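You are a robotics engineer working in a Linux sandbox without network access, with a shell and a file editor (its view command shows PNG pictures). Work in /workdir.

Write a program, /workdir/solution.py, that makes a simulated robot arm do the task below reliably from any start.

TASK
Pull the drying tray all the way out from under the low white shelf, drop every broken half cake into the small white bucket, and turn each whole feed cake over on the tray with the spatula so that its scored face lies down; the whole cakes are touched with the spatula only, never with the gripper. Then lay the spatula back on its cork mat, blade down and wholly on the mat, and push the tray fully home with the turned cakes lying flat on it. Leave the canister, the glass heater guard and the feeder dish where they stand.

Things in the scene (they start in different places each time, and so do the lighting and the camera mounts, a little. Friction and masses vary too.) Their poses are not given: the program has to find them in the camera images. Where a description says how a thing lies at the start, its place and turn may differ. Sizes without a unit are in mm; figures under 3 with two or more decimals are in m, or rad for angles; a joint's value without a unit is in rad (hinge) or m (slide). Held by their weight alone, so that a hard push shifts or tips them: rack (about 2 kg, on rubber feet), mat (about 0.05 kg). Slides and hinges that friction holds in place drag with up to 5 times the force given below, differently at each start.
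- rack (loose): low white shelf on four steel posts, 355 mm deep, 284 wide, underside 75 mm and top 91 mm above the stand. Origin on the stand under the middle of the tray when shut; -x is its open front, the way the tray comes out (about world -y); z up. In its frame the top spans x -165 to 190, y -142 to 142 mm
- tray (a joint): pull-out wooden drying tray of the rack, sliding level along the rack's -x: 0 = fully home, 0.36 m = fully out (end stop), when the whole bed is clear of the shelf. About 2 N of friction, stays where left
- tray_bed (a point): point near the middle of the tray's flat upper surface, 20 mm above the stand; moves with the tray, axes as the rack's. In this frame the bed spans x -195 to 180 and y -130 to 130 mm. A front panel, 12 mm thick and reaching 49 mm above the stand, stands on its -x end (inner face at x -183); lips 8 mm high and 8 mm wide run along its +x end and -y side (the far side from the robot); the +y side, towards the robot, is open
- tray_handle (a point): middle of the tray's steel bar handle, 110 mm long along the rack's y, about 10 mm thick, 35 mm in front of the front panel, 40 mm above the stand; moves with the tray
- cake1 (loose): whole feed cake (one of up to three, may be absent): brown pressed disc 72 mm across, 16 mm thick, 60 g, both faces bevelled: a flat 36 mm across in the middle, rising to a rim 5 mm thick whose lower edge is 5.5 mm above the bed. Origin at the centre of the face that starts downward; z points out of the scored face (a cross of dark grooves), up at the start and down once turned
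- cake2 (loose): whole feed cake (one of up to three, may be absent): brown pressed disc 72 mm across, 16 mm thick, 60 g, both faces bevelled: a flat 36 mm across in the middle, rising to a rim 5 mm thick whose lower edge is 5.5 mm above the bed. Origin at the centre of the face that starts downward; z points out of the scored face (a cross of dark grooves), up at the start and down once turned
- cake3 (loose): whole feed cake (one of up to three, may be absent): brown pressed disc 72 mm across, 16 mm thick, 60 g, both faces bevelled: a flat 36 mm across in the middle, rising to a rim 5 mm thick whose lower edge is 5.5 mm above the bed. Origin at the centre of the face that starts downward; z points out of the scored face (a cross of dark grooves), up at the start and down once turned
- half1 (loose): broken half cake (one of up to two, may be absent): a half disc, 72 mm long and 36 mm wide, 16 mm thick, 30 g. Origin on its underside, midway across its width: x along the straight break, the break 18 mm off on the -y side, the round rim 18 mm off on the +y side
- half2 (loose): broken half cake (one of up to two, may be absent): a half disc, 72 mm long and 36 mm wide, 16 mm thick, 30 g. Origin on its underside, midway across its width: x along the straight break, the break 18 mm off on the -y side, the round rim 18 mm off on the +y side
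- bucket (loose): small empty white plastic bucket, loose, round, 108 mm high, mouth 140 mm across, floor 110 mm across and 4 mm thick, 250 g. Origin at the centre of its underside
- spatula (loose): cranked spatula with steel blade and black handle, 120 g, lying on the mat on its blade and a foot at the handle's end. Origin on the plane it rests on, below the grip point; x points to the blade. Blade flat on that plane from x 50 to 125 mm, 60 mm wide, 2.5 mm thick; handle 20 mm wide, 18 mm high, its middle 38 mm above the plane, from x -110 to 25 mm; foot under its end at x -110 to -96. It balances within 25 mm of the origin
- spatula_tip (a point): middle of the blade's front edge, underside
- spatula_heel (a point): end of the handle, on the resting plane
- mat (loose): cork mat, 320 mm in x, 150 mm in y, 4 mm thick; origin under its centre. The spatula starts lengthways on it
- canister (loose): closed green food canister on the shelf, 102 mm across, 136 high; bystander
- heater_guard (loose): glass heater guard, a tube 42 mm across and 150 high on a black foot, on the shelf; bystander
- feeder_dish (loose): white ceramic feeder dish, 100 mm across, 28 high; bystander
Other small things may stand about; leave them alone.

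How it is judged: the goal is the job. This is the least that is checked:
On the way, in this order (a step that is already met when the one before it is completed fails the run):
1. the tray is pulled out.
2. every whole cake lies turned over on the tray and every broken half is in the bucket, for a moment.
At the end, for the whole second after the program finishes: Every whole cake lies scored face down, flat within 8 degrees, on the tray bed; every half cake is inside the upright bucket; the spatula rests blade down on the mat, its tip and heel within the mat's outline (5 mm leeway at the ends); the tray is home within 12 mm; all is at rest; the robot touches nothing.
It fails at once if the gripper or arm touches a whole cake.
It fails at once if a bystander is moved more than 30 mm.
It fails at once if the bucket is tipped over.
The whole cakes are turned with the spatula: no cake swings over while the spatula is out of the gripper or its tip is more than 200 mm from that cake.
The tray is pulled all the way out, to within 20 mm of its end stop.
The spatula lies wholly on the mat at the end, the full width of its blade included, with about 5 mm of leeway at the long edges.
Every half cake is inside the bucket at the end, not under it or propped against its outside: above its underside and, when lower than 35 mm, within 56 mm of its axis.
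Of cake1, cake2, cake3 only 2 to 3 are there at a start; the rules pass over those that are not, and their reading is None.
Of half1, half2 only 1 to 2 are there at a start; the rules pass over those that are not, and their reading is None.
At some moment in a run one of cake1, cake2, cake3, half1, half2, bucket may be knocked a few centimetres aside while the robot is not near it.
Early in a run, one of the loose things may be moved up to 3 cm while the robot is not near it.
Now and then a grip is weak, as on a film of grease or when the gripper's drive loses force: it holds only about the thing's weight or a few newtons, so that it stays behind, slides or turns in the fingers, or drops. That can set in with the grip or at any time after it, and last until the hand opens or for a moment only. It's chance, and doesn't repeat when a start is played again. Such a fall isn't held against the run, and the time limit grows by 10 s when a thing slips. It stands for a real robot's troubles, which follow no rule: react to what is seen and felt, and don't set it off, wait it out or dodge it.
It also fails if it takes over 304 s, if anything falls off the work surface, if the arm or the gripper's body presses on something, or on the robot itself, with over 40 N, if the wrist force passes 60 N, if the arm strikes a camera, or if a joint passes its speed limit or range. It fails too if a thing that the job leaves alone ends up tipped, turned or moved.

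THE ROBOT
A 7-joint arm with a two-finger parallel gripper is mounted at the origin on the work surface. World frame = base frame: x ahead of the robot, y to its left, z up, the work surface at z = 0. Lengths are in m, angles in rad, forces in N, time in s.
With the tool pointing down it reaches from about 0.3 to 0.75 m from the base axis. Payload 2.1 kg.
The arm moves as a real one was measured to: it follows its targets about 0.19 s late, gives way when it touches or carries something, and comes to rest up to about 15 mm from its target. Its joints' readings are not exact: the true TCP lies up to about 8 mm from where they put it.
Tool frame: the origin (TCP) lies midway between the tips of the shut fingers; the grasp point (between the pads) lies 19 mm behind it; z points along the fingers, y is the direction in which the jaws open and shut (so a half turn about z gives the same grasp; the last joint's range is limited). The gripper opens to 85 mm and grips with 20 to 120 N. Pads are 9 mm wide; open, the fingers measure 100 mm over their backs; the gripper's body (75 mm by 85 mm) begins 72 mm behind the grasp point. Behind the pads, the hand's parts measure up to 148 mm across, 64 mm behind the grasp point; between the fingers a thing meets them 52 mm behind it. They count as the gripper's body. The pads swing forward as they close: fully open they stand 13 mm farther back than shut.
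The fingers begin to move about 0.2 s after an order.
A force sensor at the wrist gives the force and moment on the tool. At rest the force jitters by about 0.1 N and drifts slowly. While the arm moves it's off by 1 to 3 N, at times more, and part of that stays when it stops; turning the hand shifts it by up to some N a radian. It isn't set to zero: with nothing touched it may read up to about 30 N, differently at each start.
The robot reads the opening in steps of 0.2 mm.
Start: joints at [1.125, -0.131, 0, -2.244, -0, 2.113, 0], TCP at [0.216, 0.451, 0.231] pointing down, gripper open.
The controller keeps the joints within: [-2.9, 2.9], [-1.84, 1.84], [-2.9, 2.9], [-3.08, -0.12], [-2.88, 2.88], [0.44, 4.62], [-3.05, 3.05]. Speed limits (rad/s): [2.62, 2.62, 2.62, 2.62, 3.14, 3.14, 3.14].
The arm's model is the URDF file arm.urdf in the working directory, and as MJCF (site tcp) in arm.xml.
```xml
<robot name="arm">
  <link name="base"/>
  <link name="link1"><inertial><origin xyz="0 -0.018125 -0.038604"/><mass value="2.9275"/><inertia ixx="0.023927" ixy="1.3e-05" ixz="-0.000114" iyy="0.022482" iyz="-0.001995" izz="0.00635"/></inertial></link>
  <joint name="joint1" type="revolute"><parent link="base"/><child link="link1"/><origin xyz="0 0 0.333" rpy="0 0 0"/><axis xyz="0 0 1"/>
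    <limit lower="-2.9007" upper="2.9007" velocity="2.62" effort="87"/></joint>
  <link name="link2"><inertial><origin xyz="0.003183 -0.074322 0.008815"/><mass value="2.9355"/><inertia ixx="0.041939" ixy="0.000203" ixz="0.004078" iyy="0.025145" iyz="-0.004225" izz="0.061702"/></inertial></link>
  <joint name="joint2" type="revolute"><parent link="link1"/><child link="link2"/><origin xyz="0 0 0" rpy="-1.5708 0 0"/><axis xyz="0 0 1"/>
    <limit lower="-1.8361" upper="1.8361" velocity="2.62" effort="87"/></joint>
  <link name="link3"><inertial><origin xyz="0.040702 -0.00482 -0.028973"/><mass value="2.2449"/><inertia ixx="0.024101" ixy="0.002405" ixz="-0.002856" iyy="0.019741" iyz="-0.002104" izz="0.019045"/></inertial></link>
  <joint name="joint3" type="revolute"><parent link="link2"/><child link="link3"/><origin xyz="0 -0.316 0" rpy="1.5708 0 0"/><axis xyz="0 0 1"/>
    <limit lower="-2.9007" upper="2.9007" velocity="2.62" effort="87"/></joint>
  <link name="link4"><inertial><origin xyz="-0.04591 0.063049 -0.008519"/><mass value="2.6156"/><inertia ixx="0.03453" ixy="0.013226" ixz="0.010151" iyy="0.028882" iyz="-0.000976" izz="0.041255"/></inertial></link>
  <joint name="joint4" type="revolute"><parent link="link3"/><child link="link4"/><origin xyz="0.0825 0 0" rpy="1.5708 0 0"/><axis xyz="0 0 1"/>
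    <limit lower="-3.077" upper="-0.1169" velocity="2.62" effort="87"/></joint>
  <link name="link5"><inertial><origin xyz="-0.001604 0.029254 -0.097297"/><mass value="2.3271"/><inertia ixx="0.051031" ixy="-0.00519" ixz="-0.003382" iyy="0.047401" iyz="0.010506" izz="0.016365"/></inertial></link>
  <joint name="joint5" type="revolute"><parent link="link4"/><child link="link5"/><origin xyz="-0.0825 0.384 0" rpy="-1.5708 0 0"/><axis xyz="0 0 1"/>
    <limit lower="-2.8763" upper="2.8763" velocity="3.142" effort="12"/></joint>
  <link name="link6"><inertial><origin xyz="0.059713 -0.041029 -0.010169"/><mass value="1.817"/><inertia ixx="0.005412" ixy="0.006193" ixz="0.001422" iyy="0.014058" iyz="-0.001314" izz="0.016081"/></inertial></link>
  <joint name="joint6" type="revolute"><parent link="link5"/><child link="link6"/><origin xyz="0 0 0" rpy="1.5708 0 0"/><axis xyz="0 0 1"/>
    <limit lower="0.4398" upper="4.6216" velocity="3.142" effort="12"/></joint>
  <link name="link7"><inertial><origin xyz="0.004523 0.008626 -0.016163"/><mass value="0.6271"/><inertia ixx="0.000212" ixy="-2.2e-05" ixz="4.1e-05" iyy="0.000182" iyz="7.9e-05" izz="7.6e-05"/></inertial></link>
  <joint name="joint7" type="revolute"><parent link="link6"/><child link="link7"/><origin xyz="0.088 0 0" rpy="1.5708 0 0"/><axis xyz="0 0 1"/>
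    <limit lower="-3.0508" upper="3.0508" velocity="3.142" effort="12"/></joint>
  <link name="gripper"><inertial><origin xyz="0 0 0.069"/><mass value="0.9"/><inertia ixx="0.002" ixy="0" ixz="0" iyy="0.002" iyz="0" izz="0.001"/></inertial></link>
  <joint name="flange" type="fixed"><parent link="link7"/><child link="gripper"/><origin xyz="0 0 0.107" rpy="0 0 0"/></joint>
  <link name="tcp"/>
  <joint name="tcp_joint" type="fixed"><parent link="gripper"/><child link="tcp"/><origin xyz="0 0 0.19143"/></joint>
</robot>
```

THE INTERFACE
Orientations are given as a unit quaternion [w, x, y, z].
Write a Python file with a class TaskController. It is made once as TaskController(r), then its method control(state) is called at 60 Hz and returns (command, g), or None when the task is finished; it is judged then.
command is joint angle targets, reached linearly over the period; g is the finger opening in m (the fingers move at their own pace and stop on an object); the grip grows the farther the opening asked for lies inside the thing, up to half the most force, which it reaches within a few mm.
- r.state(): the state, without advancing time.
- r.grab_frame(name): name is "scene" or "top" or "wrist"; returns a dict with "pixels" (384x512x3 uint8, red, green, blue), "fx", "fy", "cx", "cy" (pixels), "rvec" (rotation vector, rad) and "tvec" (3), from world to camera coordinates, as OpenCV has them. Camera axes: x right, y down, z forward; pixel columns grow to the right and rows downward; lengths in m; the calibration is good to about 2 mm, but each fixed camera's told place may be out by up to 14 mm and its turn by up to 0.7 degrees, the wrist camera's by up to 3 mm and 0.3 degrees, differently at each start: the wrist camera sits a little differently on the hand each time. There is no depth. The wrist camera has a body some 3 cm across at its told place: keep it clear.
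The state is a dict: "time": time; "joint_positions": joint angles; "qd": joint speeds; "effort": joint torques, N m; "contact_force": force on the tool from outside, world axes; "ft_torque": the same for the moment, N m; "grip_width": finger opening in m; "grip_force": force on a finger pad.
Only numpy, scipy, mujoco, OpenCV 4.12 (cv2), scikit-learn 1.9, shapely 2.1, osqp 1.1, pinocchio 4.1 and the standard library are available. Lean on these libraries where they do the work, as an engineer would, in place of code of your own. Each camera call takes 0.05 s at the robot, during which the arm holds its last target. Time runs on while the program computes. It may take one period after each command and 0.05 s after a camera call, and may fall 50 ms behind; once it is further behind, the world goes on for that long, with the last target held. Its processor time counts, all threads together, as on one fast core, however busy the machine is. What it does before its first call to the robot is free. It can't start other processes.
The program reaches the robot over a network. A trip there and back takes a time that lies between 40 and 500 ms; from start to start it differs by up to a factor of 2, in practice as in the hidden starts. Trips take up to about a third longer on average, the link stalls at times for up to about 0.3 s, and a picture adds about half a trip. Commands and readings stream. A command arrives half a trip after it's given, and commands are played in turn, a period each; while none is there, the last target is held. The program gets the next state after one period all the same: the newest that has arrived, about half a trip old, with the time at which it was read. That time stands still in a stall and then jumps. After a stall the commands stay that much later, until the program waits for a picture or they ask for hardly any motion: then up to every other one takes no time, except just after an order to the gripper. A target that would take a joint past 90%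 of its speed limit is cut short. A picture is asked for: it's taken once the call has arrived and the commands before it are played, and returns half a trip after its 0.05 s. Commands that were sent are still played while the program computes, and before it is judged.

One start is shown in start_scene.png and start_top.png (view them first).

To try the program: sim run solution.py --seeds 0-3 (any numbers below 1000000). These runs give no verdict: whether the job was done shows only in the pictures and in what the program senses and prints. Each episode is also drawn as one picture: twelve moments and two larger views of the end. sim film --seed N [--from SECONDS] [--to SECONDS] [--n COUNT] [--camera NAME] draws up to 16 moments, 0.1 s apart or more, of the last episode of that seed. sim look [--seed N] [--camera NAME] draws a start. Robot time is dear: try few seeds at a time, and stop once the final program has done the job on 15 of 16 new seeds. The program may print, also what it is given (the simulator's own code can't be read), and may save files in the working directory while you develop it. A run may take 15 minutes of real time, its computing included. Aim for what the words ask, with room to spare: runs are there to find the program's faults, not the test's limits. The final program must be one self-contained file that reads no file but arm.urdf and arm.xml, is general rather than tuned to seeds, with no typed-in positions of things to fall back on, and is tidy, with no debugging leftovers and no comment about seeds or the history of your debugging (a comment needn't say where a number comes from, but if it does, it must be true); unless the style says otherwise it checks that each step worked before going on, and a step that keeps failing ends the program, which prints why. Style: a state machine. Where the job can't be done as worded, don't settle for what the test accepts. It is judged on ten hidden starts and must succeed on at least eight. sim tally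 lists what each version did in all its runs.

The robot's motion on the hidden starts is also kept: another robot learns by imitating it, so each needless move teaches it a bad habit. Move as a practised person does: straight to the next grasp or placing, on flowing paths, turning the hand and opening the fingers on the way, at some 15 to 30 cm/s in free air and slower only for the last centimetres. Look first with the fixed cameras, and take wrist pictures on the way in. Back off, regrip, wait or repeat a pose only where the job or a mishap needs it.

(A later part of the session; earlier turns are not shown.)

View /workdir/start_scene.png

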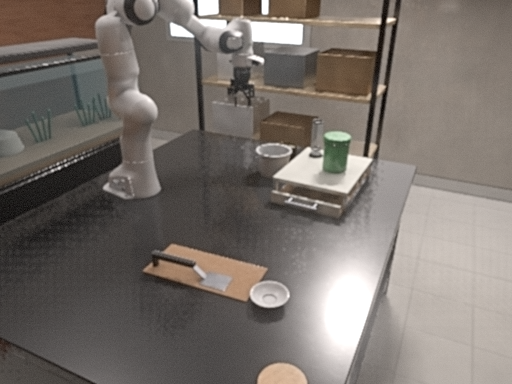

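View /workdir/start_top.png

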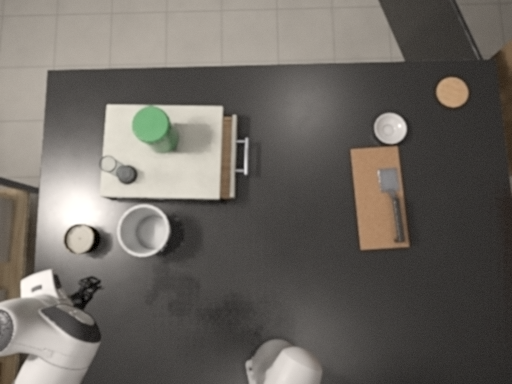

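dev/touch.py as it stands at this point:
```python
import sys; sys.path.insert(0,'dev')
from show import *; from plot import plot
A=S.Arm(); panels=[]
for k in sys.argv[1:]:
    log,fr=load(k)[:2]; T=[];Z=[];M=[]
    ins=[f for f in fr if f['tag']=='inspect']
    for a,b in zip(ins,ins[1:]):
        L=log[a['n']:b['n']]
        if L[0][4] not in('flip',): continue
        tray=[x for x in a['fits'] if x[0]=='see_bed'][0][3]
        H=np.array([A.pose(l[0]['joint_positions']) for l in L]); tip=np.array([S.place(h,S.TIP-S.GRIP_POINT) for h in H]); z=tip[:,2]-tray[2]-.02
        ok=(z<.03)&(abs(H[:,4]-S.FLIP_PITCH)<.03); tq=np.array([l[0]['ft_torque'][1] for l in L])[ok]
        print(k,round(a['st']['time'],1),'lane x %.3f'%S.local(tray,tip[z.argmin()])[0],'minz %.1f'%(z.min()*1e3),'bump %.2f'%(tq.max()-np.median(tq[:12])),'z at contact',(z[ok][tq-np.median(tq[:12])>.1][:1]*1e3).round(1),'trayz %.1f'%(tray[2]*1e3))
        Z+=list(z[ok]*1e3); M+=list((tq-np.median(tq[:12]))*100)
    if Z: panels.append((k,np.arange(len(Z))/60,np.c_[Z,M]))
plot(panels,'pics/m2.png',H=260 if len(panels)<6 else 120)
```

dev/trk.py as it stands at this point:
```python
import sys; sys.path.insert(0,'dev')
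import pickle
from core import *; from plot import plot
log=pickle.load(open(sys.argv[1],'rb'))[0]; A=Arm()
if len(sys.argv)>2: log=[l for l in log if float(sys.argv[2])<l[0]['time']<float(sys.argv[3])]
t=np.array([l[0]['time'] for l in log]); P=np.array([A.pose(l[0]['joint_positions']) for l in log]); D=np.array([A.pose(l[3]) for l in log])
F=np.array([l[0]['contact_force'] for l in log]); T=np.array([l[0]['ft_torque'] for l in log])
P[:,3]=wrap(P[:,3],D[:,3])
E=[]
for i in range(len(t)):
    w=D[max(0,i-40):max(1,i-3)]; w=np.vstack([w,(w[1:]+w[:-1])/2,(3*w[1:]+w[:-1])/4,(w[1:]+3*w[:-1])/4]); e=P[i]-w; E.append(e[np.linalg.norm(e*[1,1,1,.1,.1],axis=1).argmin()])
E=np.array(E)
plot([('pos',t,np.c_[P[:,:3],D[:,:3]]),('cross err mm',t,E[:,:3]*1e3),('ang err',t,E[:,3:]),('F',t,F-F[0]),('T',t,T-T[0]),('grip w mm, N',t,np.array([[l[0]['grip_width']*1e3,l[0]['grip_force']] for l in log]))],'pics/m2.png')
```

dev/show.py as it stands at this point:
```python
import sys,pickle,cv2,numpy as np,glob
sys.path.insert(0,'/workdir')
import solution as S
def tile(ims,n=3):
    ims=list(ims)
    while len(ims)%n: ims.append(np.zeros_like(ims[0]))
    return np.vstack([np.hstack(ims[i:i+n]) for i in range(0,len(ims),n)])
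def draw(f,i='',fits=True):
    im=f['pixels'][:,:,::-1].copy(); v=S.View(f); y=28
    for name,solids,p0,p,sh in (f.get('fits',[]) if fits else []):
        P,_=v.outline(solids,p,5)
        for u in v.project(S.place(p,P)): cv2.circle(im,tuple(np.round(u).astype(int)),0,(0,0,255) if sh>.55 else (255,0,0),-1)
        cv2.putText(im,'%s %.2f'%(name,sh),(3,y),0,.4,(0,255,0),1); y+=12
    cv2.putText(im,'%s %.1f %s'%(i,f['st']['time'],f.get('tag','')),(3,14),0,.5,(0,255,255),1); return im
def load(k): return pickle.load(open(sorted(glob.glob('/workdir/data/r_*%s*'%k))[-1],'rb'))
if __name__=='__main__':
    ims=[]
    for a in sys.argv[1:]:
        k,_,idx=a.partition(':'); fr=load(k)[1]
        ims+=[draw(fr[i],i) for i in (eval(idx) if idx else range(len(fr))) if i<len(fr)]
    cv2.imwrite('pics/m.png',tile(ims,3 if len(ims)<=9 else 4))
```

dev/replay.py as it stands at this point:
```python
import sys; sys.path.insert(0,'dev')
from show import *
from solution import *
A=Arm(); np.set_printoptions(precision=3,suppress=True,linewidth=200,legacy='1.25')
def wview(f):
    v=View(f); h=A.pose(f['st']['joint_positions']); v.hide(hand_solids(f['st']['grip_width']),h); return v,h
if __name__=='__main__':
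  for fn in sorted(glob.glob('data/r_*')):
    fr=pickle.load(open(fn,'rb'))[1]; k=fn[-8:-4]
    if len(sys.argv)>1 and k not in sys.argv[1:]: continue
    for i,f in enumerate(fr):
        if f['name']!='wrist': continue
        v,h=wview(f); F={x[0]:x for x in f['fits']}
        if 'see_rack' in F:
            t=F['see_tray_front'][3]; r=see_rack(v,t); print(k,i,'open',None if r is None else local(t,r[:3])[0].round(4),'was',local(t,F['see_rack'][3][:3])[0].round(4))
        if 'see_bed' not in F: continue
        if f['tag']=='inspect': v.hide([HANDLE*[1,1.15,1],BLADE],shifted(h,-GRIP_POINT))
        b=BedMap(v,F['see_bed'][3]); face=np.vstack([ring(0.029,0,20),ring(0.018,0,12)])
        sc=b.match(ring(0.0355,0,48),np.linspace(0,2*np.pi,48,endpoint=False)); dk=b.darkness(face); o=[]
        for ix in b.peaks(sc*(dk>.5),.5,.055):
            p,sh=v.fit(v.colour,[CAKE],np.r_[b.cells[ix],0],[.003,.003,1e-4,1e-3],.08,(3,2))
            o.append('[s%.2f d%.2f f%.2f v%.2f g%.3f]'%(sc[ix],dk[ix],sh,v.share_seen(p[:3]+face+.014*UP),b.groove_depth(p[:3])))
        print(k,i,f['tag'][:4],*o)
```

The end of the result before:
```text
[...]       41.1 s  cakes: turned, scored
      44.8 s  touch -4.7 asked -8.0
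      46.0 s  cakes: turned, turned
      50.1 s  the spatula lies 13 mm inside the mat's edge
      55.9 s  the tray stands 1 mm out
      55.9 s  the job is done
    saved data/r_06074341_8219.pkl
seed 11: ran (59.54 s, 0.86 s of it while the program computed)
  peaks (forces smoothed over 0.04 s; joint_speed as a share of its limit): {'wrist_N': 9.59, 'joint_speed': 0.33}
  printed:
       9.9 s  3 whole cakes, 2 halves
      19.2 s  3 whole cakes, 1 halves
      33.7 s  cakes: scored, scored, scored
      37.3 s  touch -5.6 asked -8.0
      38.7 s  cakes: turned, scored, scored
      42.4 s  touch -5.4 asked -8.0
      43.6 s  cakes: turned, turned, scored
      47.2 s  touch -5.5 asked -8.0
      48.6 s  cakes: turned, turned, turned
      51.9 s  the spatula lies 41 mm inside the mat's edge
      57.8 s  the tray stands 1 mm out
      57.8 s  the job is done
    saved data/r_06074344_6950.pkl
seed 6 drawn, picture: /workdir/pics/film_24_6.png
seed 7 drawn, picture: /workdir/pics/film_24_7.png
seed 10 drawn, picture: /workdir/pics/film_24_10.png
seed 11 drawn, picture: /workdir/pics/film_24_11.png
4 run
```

```bash
cd /workdir; sed -i 's/ok=(z<.03)/ok=(z<.02)/' dev/touch.py; python dev/touch.py 3283 5542 8219 6950 >/dev/null; cp pics/m2.png pics/m3.png; python dev/trk.py data/r_*8219.pkl 9 17; python dev/show.py "3283:[8,9]" "8219:[3,4,-5,-4,-3]" "6950:[-3]"
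```

View /workdir/pics/m.png

View /workdir/pics/m3.png

View /workdir/pics/m2.png

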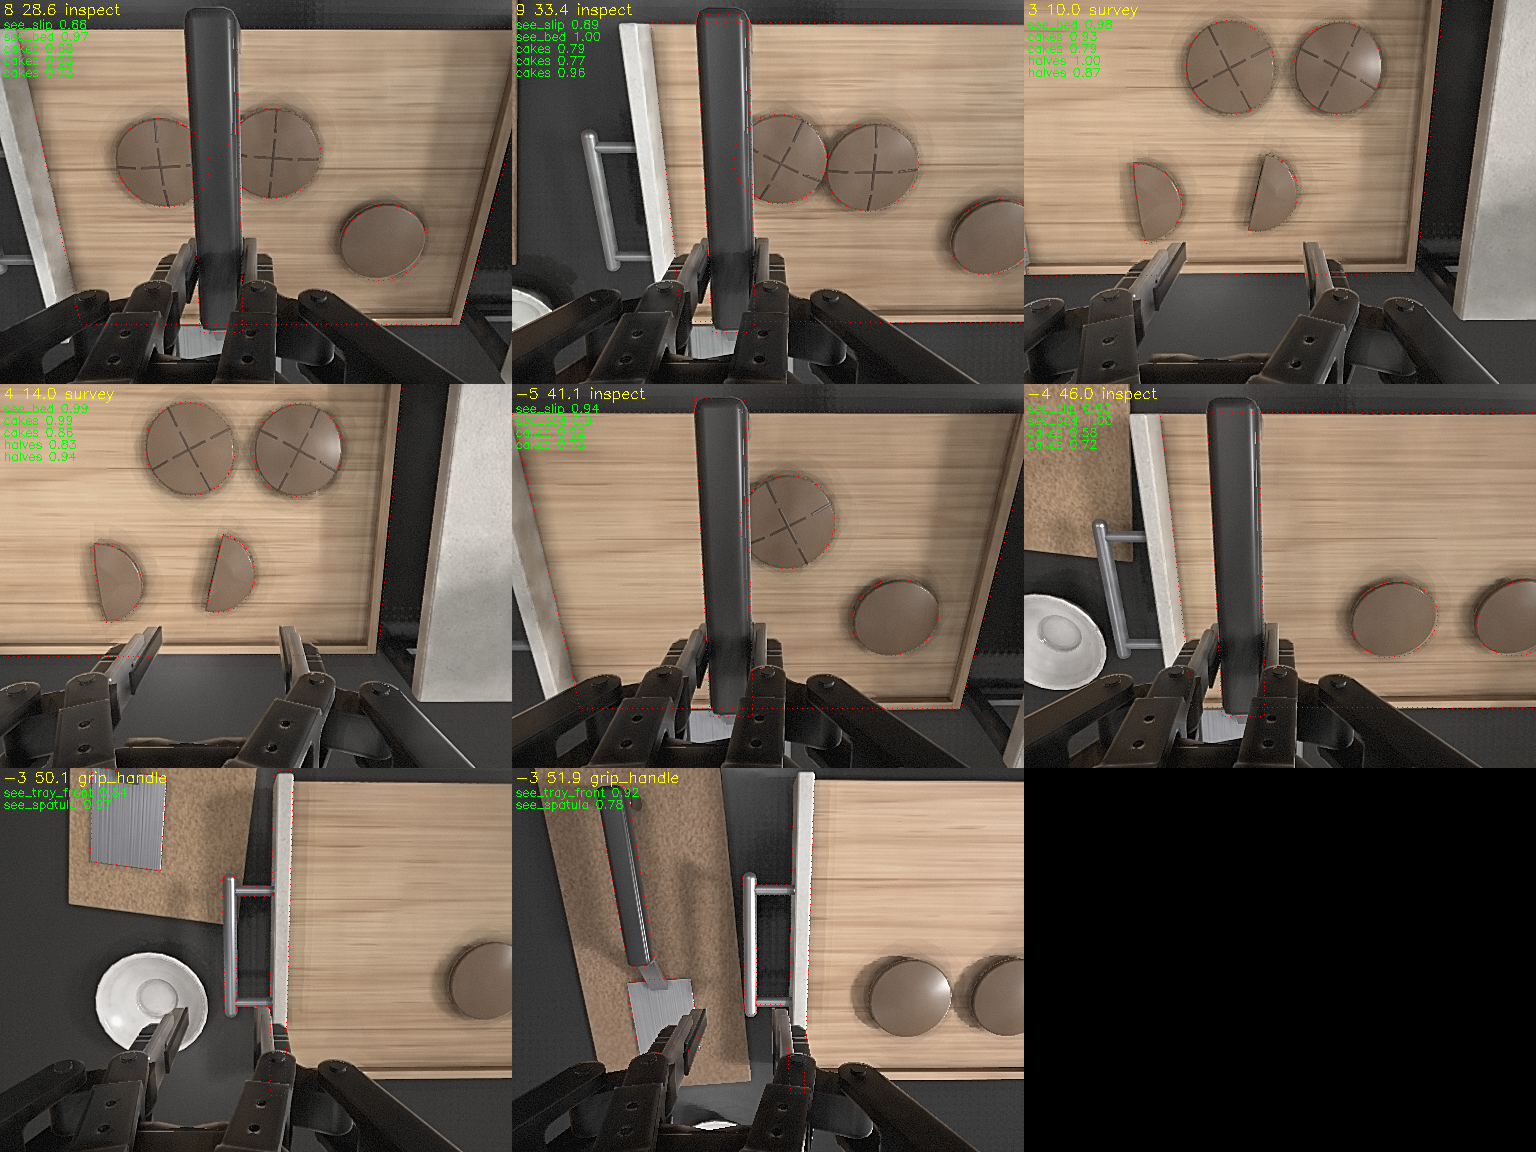

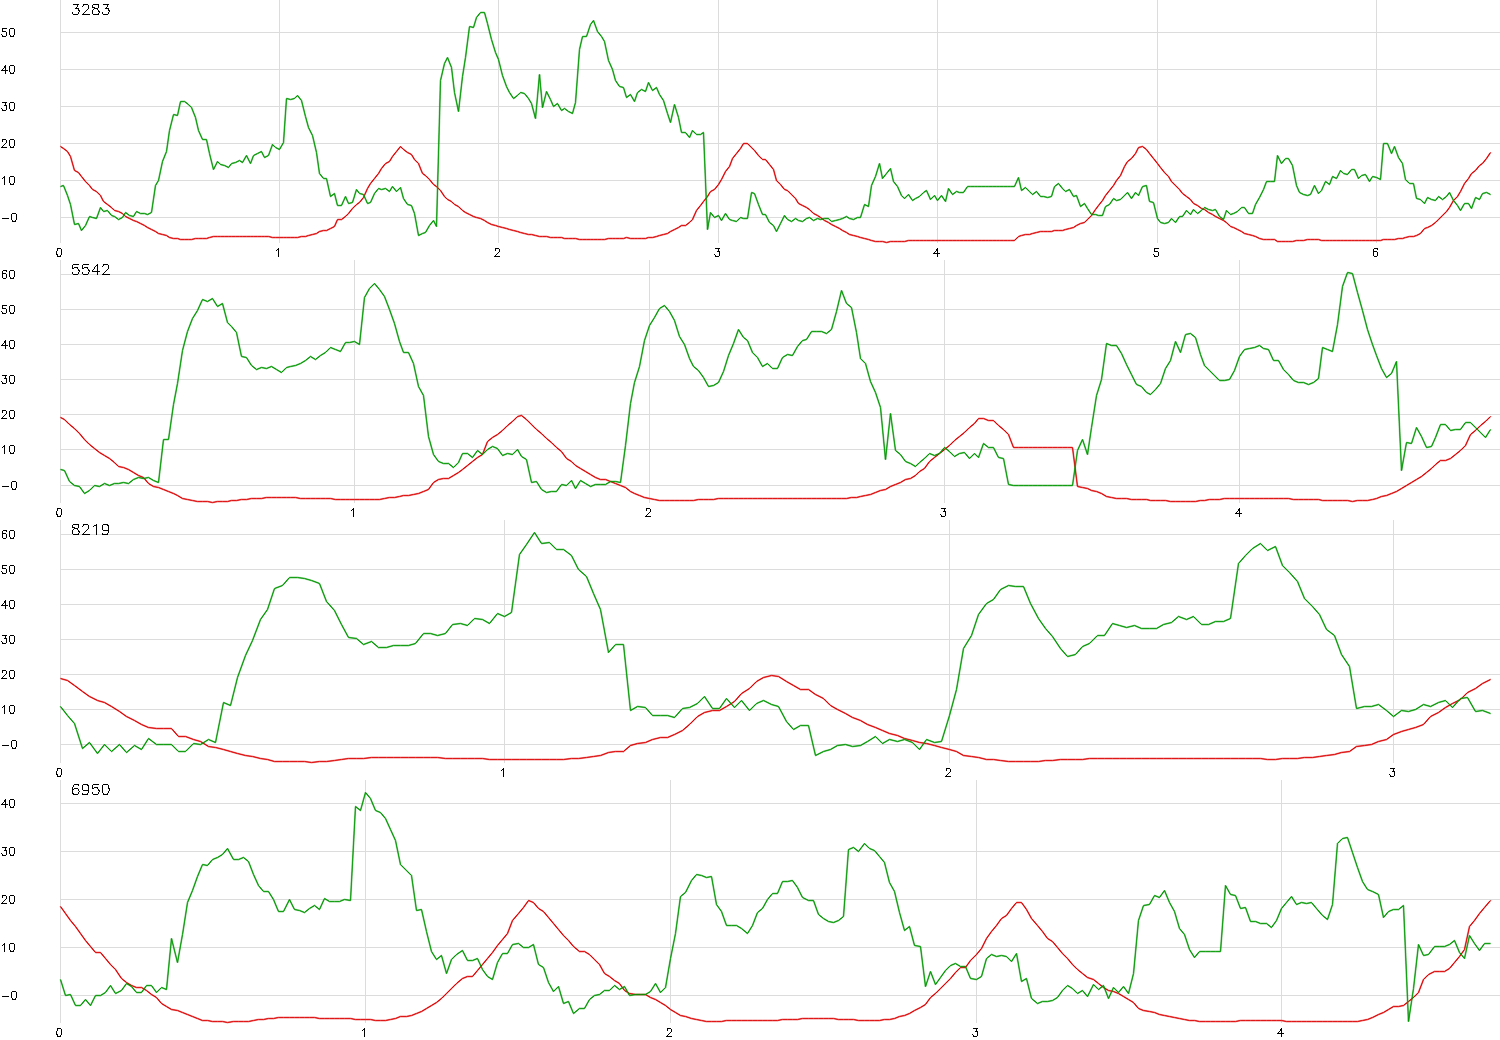

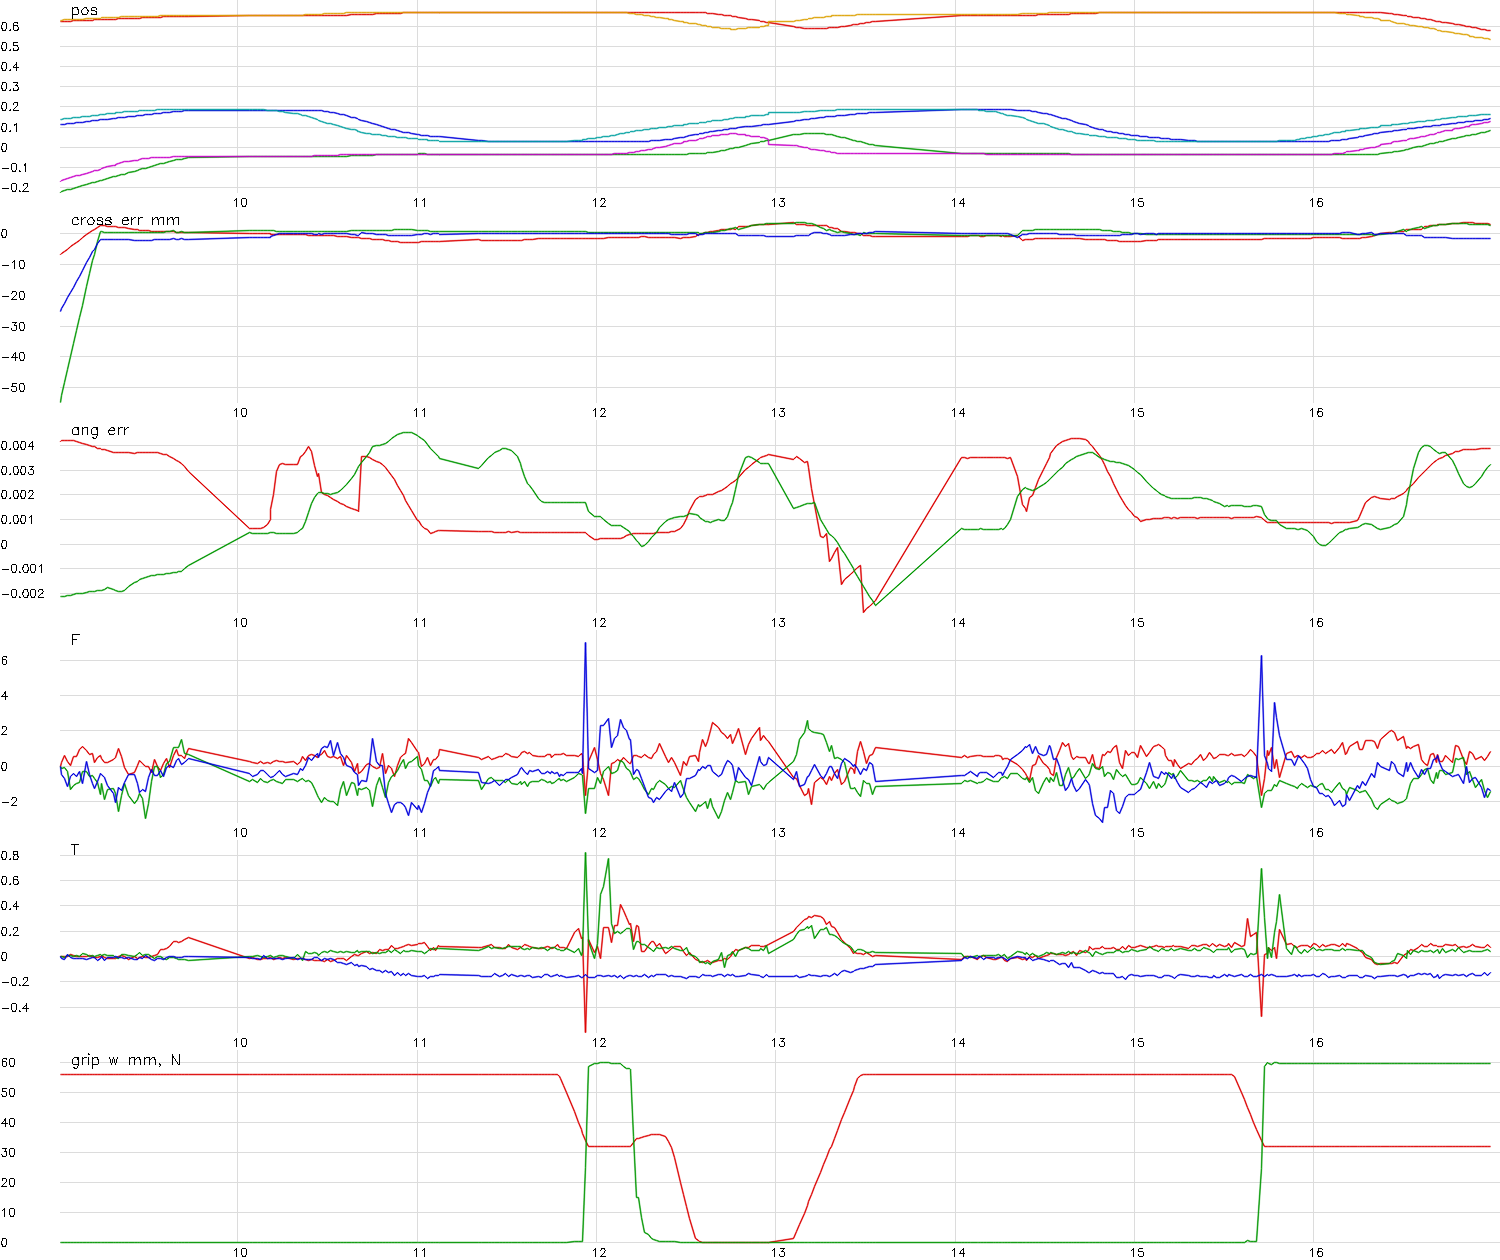

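```bash
cd /workdir; python - <<'E'
import sys; sys.path.insert(0,'dev')
from replay import *
log,fr,_=load('3283'); a,b=fr[8],fr[9]; tray=[x for x in a['fits'] if x[0]=='see_bed'][0][3]; print(tray)
for f in (a,b): print([local(tray,x[3][:3]) for x in f['fits'] if x[0]=='cakes'], f['mem'].get('lane'))
for l in log[a['n']:b['n']:8]:
    h=A.pose(l[0]['joint_positions']); print(round(l[0]['time'],2),local(tray,place(h,TIP-GRIP_POINT)),h,l[0]['ft_torque'],l[0]['contact_force'],l[0]['joint_positions'][3].round(2))
E
sim film --seed 7 --from 29.6 --to 32.6 --n 16
```

```text
[ 0.558 -0.014  0.005  1.54 ]
[array([ 0.095, -0.042,  0.02 ]), array([-0.088,  0.031,  0.02 ]), array([-0.002,  0.039,  0.02 ])] [ 0.519  0.077  0.025 -0.031]
[array([-0.02 ,  0.026,  0.02 ]), array([ 0.091, -0.036,  0.02 ]), array([-0.092,  0.033,  0.02 ])] [ 0.519 -0.014  0.025 -0.03 ]
28.39 [-0.02  -0.097  0.14 ] [ 0.52  -0.032  0.153 -0.031 -0.114] [-0.348  0.048 -0.207] [  3.413 -12.959   0.654] -2.39
28.85 [-0.03  -0.102  0.146] [ 0.525 -0.042  0.155 -0.029 -0.147] [-0.196  0.184 -0.173] [  3.161 -11.444   0.022] -2.41
28.99 [-0.03  -0.102  0.146] [ 0.525 -0.042  0.155 -0.029 -0.147] [-0.187  0.118 -0.186] [  3.46  -11.797   0.233] -2.41
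29.12 [-0.029 -0.095  0.142] [ 0.518 -0.042  0.153 -0.029 -0.135] [-0.222 -0.017 -0.193] [  4.445 -12.027   0.952] -2.42
29.25 [-0.026 -0.073  0.132] [ 0.496 -0.038  0.147 -0.029 -0.094] [-0.225 -0.014 -0.181] [  4.53  -12.275   0.125] -2.46
29.39 [-0.022 -0.037  0.115] [ 0.461 -0.032  0.139 -0.029 -0.03 ] [-0.228 -0.021 -0.159] [  4.134 -12.437   1.189] -2.51
29.5 [-0.018 -0.009  0.102] [ 0.434 -0.028  0.133 -0.029  0.019] [-0.213 -0.115 -0.155] [  4.112 -11.178   0.983] -2.55
29.66 [-0.012  0.032  0.083] [ 0.395 -0.021  0.124 -0.029  0.091] [-0.227 -0.242 -0.127] [  2.476 -13.008   0.485] -2.61
29.79 [-0.007  0.068  0.068] [ 0.362 -0.015  0.116 -0.029  0.151] [-0.244 -0.304 -0.101] [  3.042 -11.672  -0.275] -2.66
29.93 [-0.004  0.096  0.055] [ 0.336 -0.011  0.109 -0.029  0.198] [-0.22  -0.291 -0.096] [  2.218 -11.909   0.085] -2.7
30.05 [-0.002  0.109  0.043] [ 0.324 -0.009  0.101 -0.029  0.222] [-0.227 -0.281 -0.092] [  2.619 -11.066   0.322] -2.72
30.2 [-0.002  0.107  0.032] [ 0.327 -0.009  0.089 -0.029  0.221] [-0.242 -0.493 -0.098] [  3.629 -11.86    0.059] -2.72
30.32 [-0.002  0.104  0.024] [ 0.329 -0.009  0.081 -0.029  0.221] [-0.254 -0.043 -0.094] [  1.506 -11.888   2.207] -2.72
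30.45 [-0.002  0.101  0.02 ] [ 0.333 -0.009  0.077 -0.029  0.222] [-0.283  0.106 -0.1  ] [  1.198 -11.699   3.421] -2.71
30.59 [-0.002  0.096  0.017] [ 0.338 -0.009  0.074 -0.029  0.221] [-0.298 -0.111 -0.114] [  2.476 -12.349   1.123] -2.7
30.72 [-0.002  0.09   0.015] [ 0.344 -0.009  0.072 -0.029  0.22 ] [-0.272 -0.063 -0.106] [  1.662 -11.879   1.523] -2.68
30.84 [-0.002  0.082  0.014] [ 0.351 -0.01   0.071 -0.029  0.219] [-0.286 -0.161 -0.105] [  2.497 -12.587   1.692] -2.66
30.99 [-0.002  0.075  0.014] [ 0.359 -0.01   0.071 -0.029  0.221] [-0.269  0.053 -0.118] [  1.191 -11.9     2.403] -2.63
31.12 [-0.002  0.069  0.014] [ 0.365 -0.01   0.071 -0.029  0.221] [-0.239 -0.125 -0.104] [  2.28  -12.047   1.735] -2.61
31.26 [-0.002  0.063  0.015] [ 0.37  -0.01   0.072 -0.029  0.221] [-0.269 -0.096 -0.097] [  1.839 -11.934   1.497] -2.6
31.37 [-0.002  0.06   0.018] [ 0.374 -0.01   0.075 -0.029  0.221] [-0.248 -0.22  -0.099] [  2.458 -11.833   0.775] -2.58
31.52 [-0.002  0.057  0.027] [ 0.377 -0.01   0.084 -0.029  0.221] [-0.249 -0.447 -0.097] [  3.235 -11.999  -0.134] -2.57
31.67 [-0.002  0.052  0.04 ] [ 0.382 -0.011  0.097 -0.029  0.219] [-0.251 -0.452 -0.083] [  2.717 -11.943   0.114] -2.55
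31.79 [-0.002  0.046  0.05 ] [ 0.387 -0.011  0.106 -0.029  0.218] [-0.255 -0.448 -0.092] [  3.417 -11.866   0.179] -2.52
31.93 [-0.002  0.039  0.06 ] [ 0.395 -0.011  0.116 -0.029  0.218] [-0.256 -0.425 -0.091] [  3.338 -11.912   0.177] -2.49
32.07 [-0.002  0.03   0.068] [ 0.404 -0.011  0.124 -0.029  0.217] [-0.25  -0.444 -0.082] [  2.744 -11.923   0.566] -2.46
32.18 [-0.002  0.021  0.072] [ 0.413 -0.011  0.129 -0.029  0.217] [-0.269 -0.451 -0.087] [  2.827 -11.634  -0.383] -2.42
32.33 [-0.002  0.008  0.076] [ 0.425 -0.012  0.133 -0.029  0.217] [-0.248 -0.427 -0.079] [  2.541 -11.81   -0.28 ] -2.38
32.44 [-0.002 -0.004  0.079] [ 0.438 -0.012  0.135 -0.029  0.217] [-0.246 -0.455 -0.097] [  3.198 -11.983   0.102] -2.33
32.6 [-0.004 -0.023  0.084] [ 0.456 -0.014  0.139 -0.031  0.21 ] [-0.115 -0.528 -0.108] [  3.764 -10.895  -0.618] -2.28
32.72 [-0.015 -0.038  0.091] [ 0.469 -0.026  0.142 -0.031  0.173] [-0.056 -0.381 -0.132] [ 3.643 -9.789  0.08 ] -2.27
32.86 [-0.046 -0.063  0.108] [ 0.489 -0.057  0.146 -0.032  0.077] [-0.173 -0.245 -0.128] [  3.613 -11.768   0.041] -2.29
32.99 [-0.08  -0.083  0.125] [ 0.505 -0.091  0.15  -0.032 -0.024] [-0.281 -0.056 -0.156] [  3.392 -11.756   0.514] -2.33
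33.11 [-0.103 -0.096  0.138] [ 0.517 -0.115  0.153 -0.033 -0.1  ] [-0.363  0.049 -0.211] [  3.619 -13.04    0.909] -2.35
picture: /workdir/pics/part_1_7.png
```

View /workdir/pics/part_1_7.png

```bash
cd /workdir; python - <<'E'
import sys; sys.path.insert(0,'dev')
from replay import *
log,fr,_=load('3283')
cv2.imwrite('pics/m.png',tile([cv2.resize(fr[i]['pixels'][:,:,::-1],None,fx=1.5,fy=1.5) for i in (7,8,9,11)],2))
E
```

View /workdir/pics/m.png

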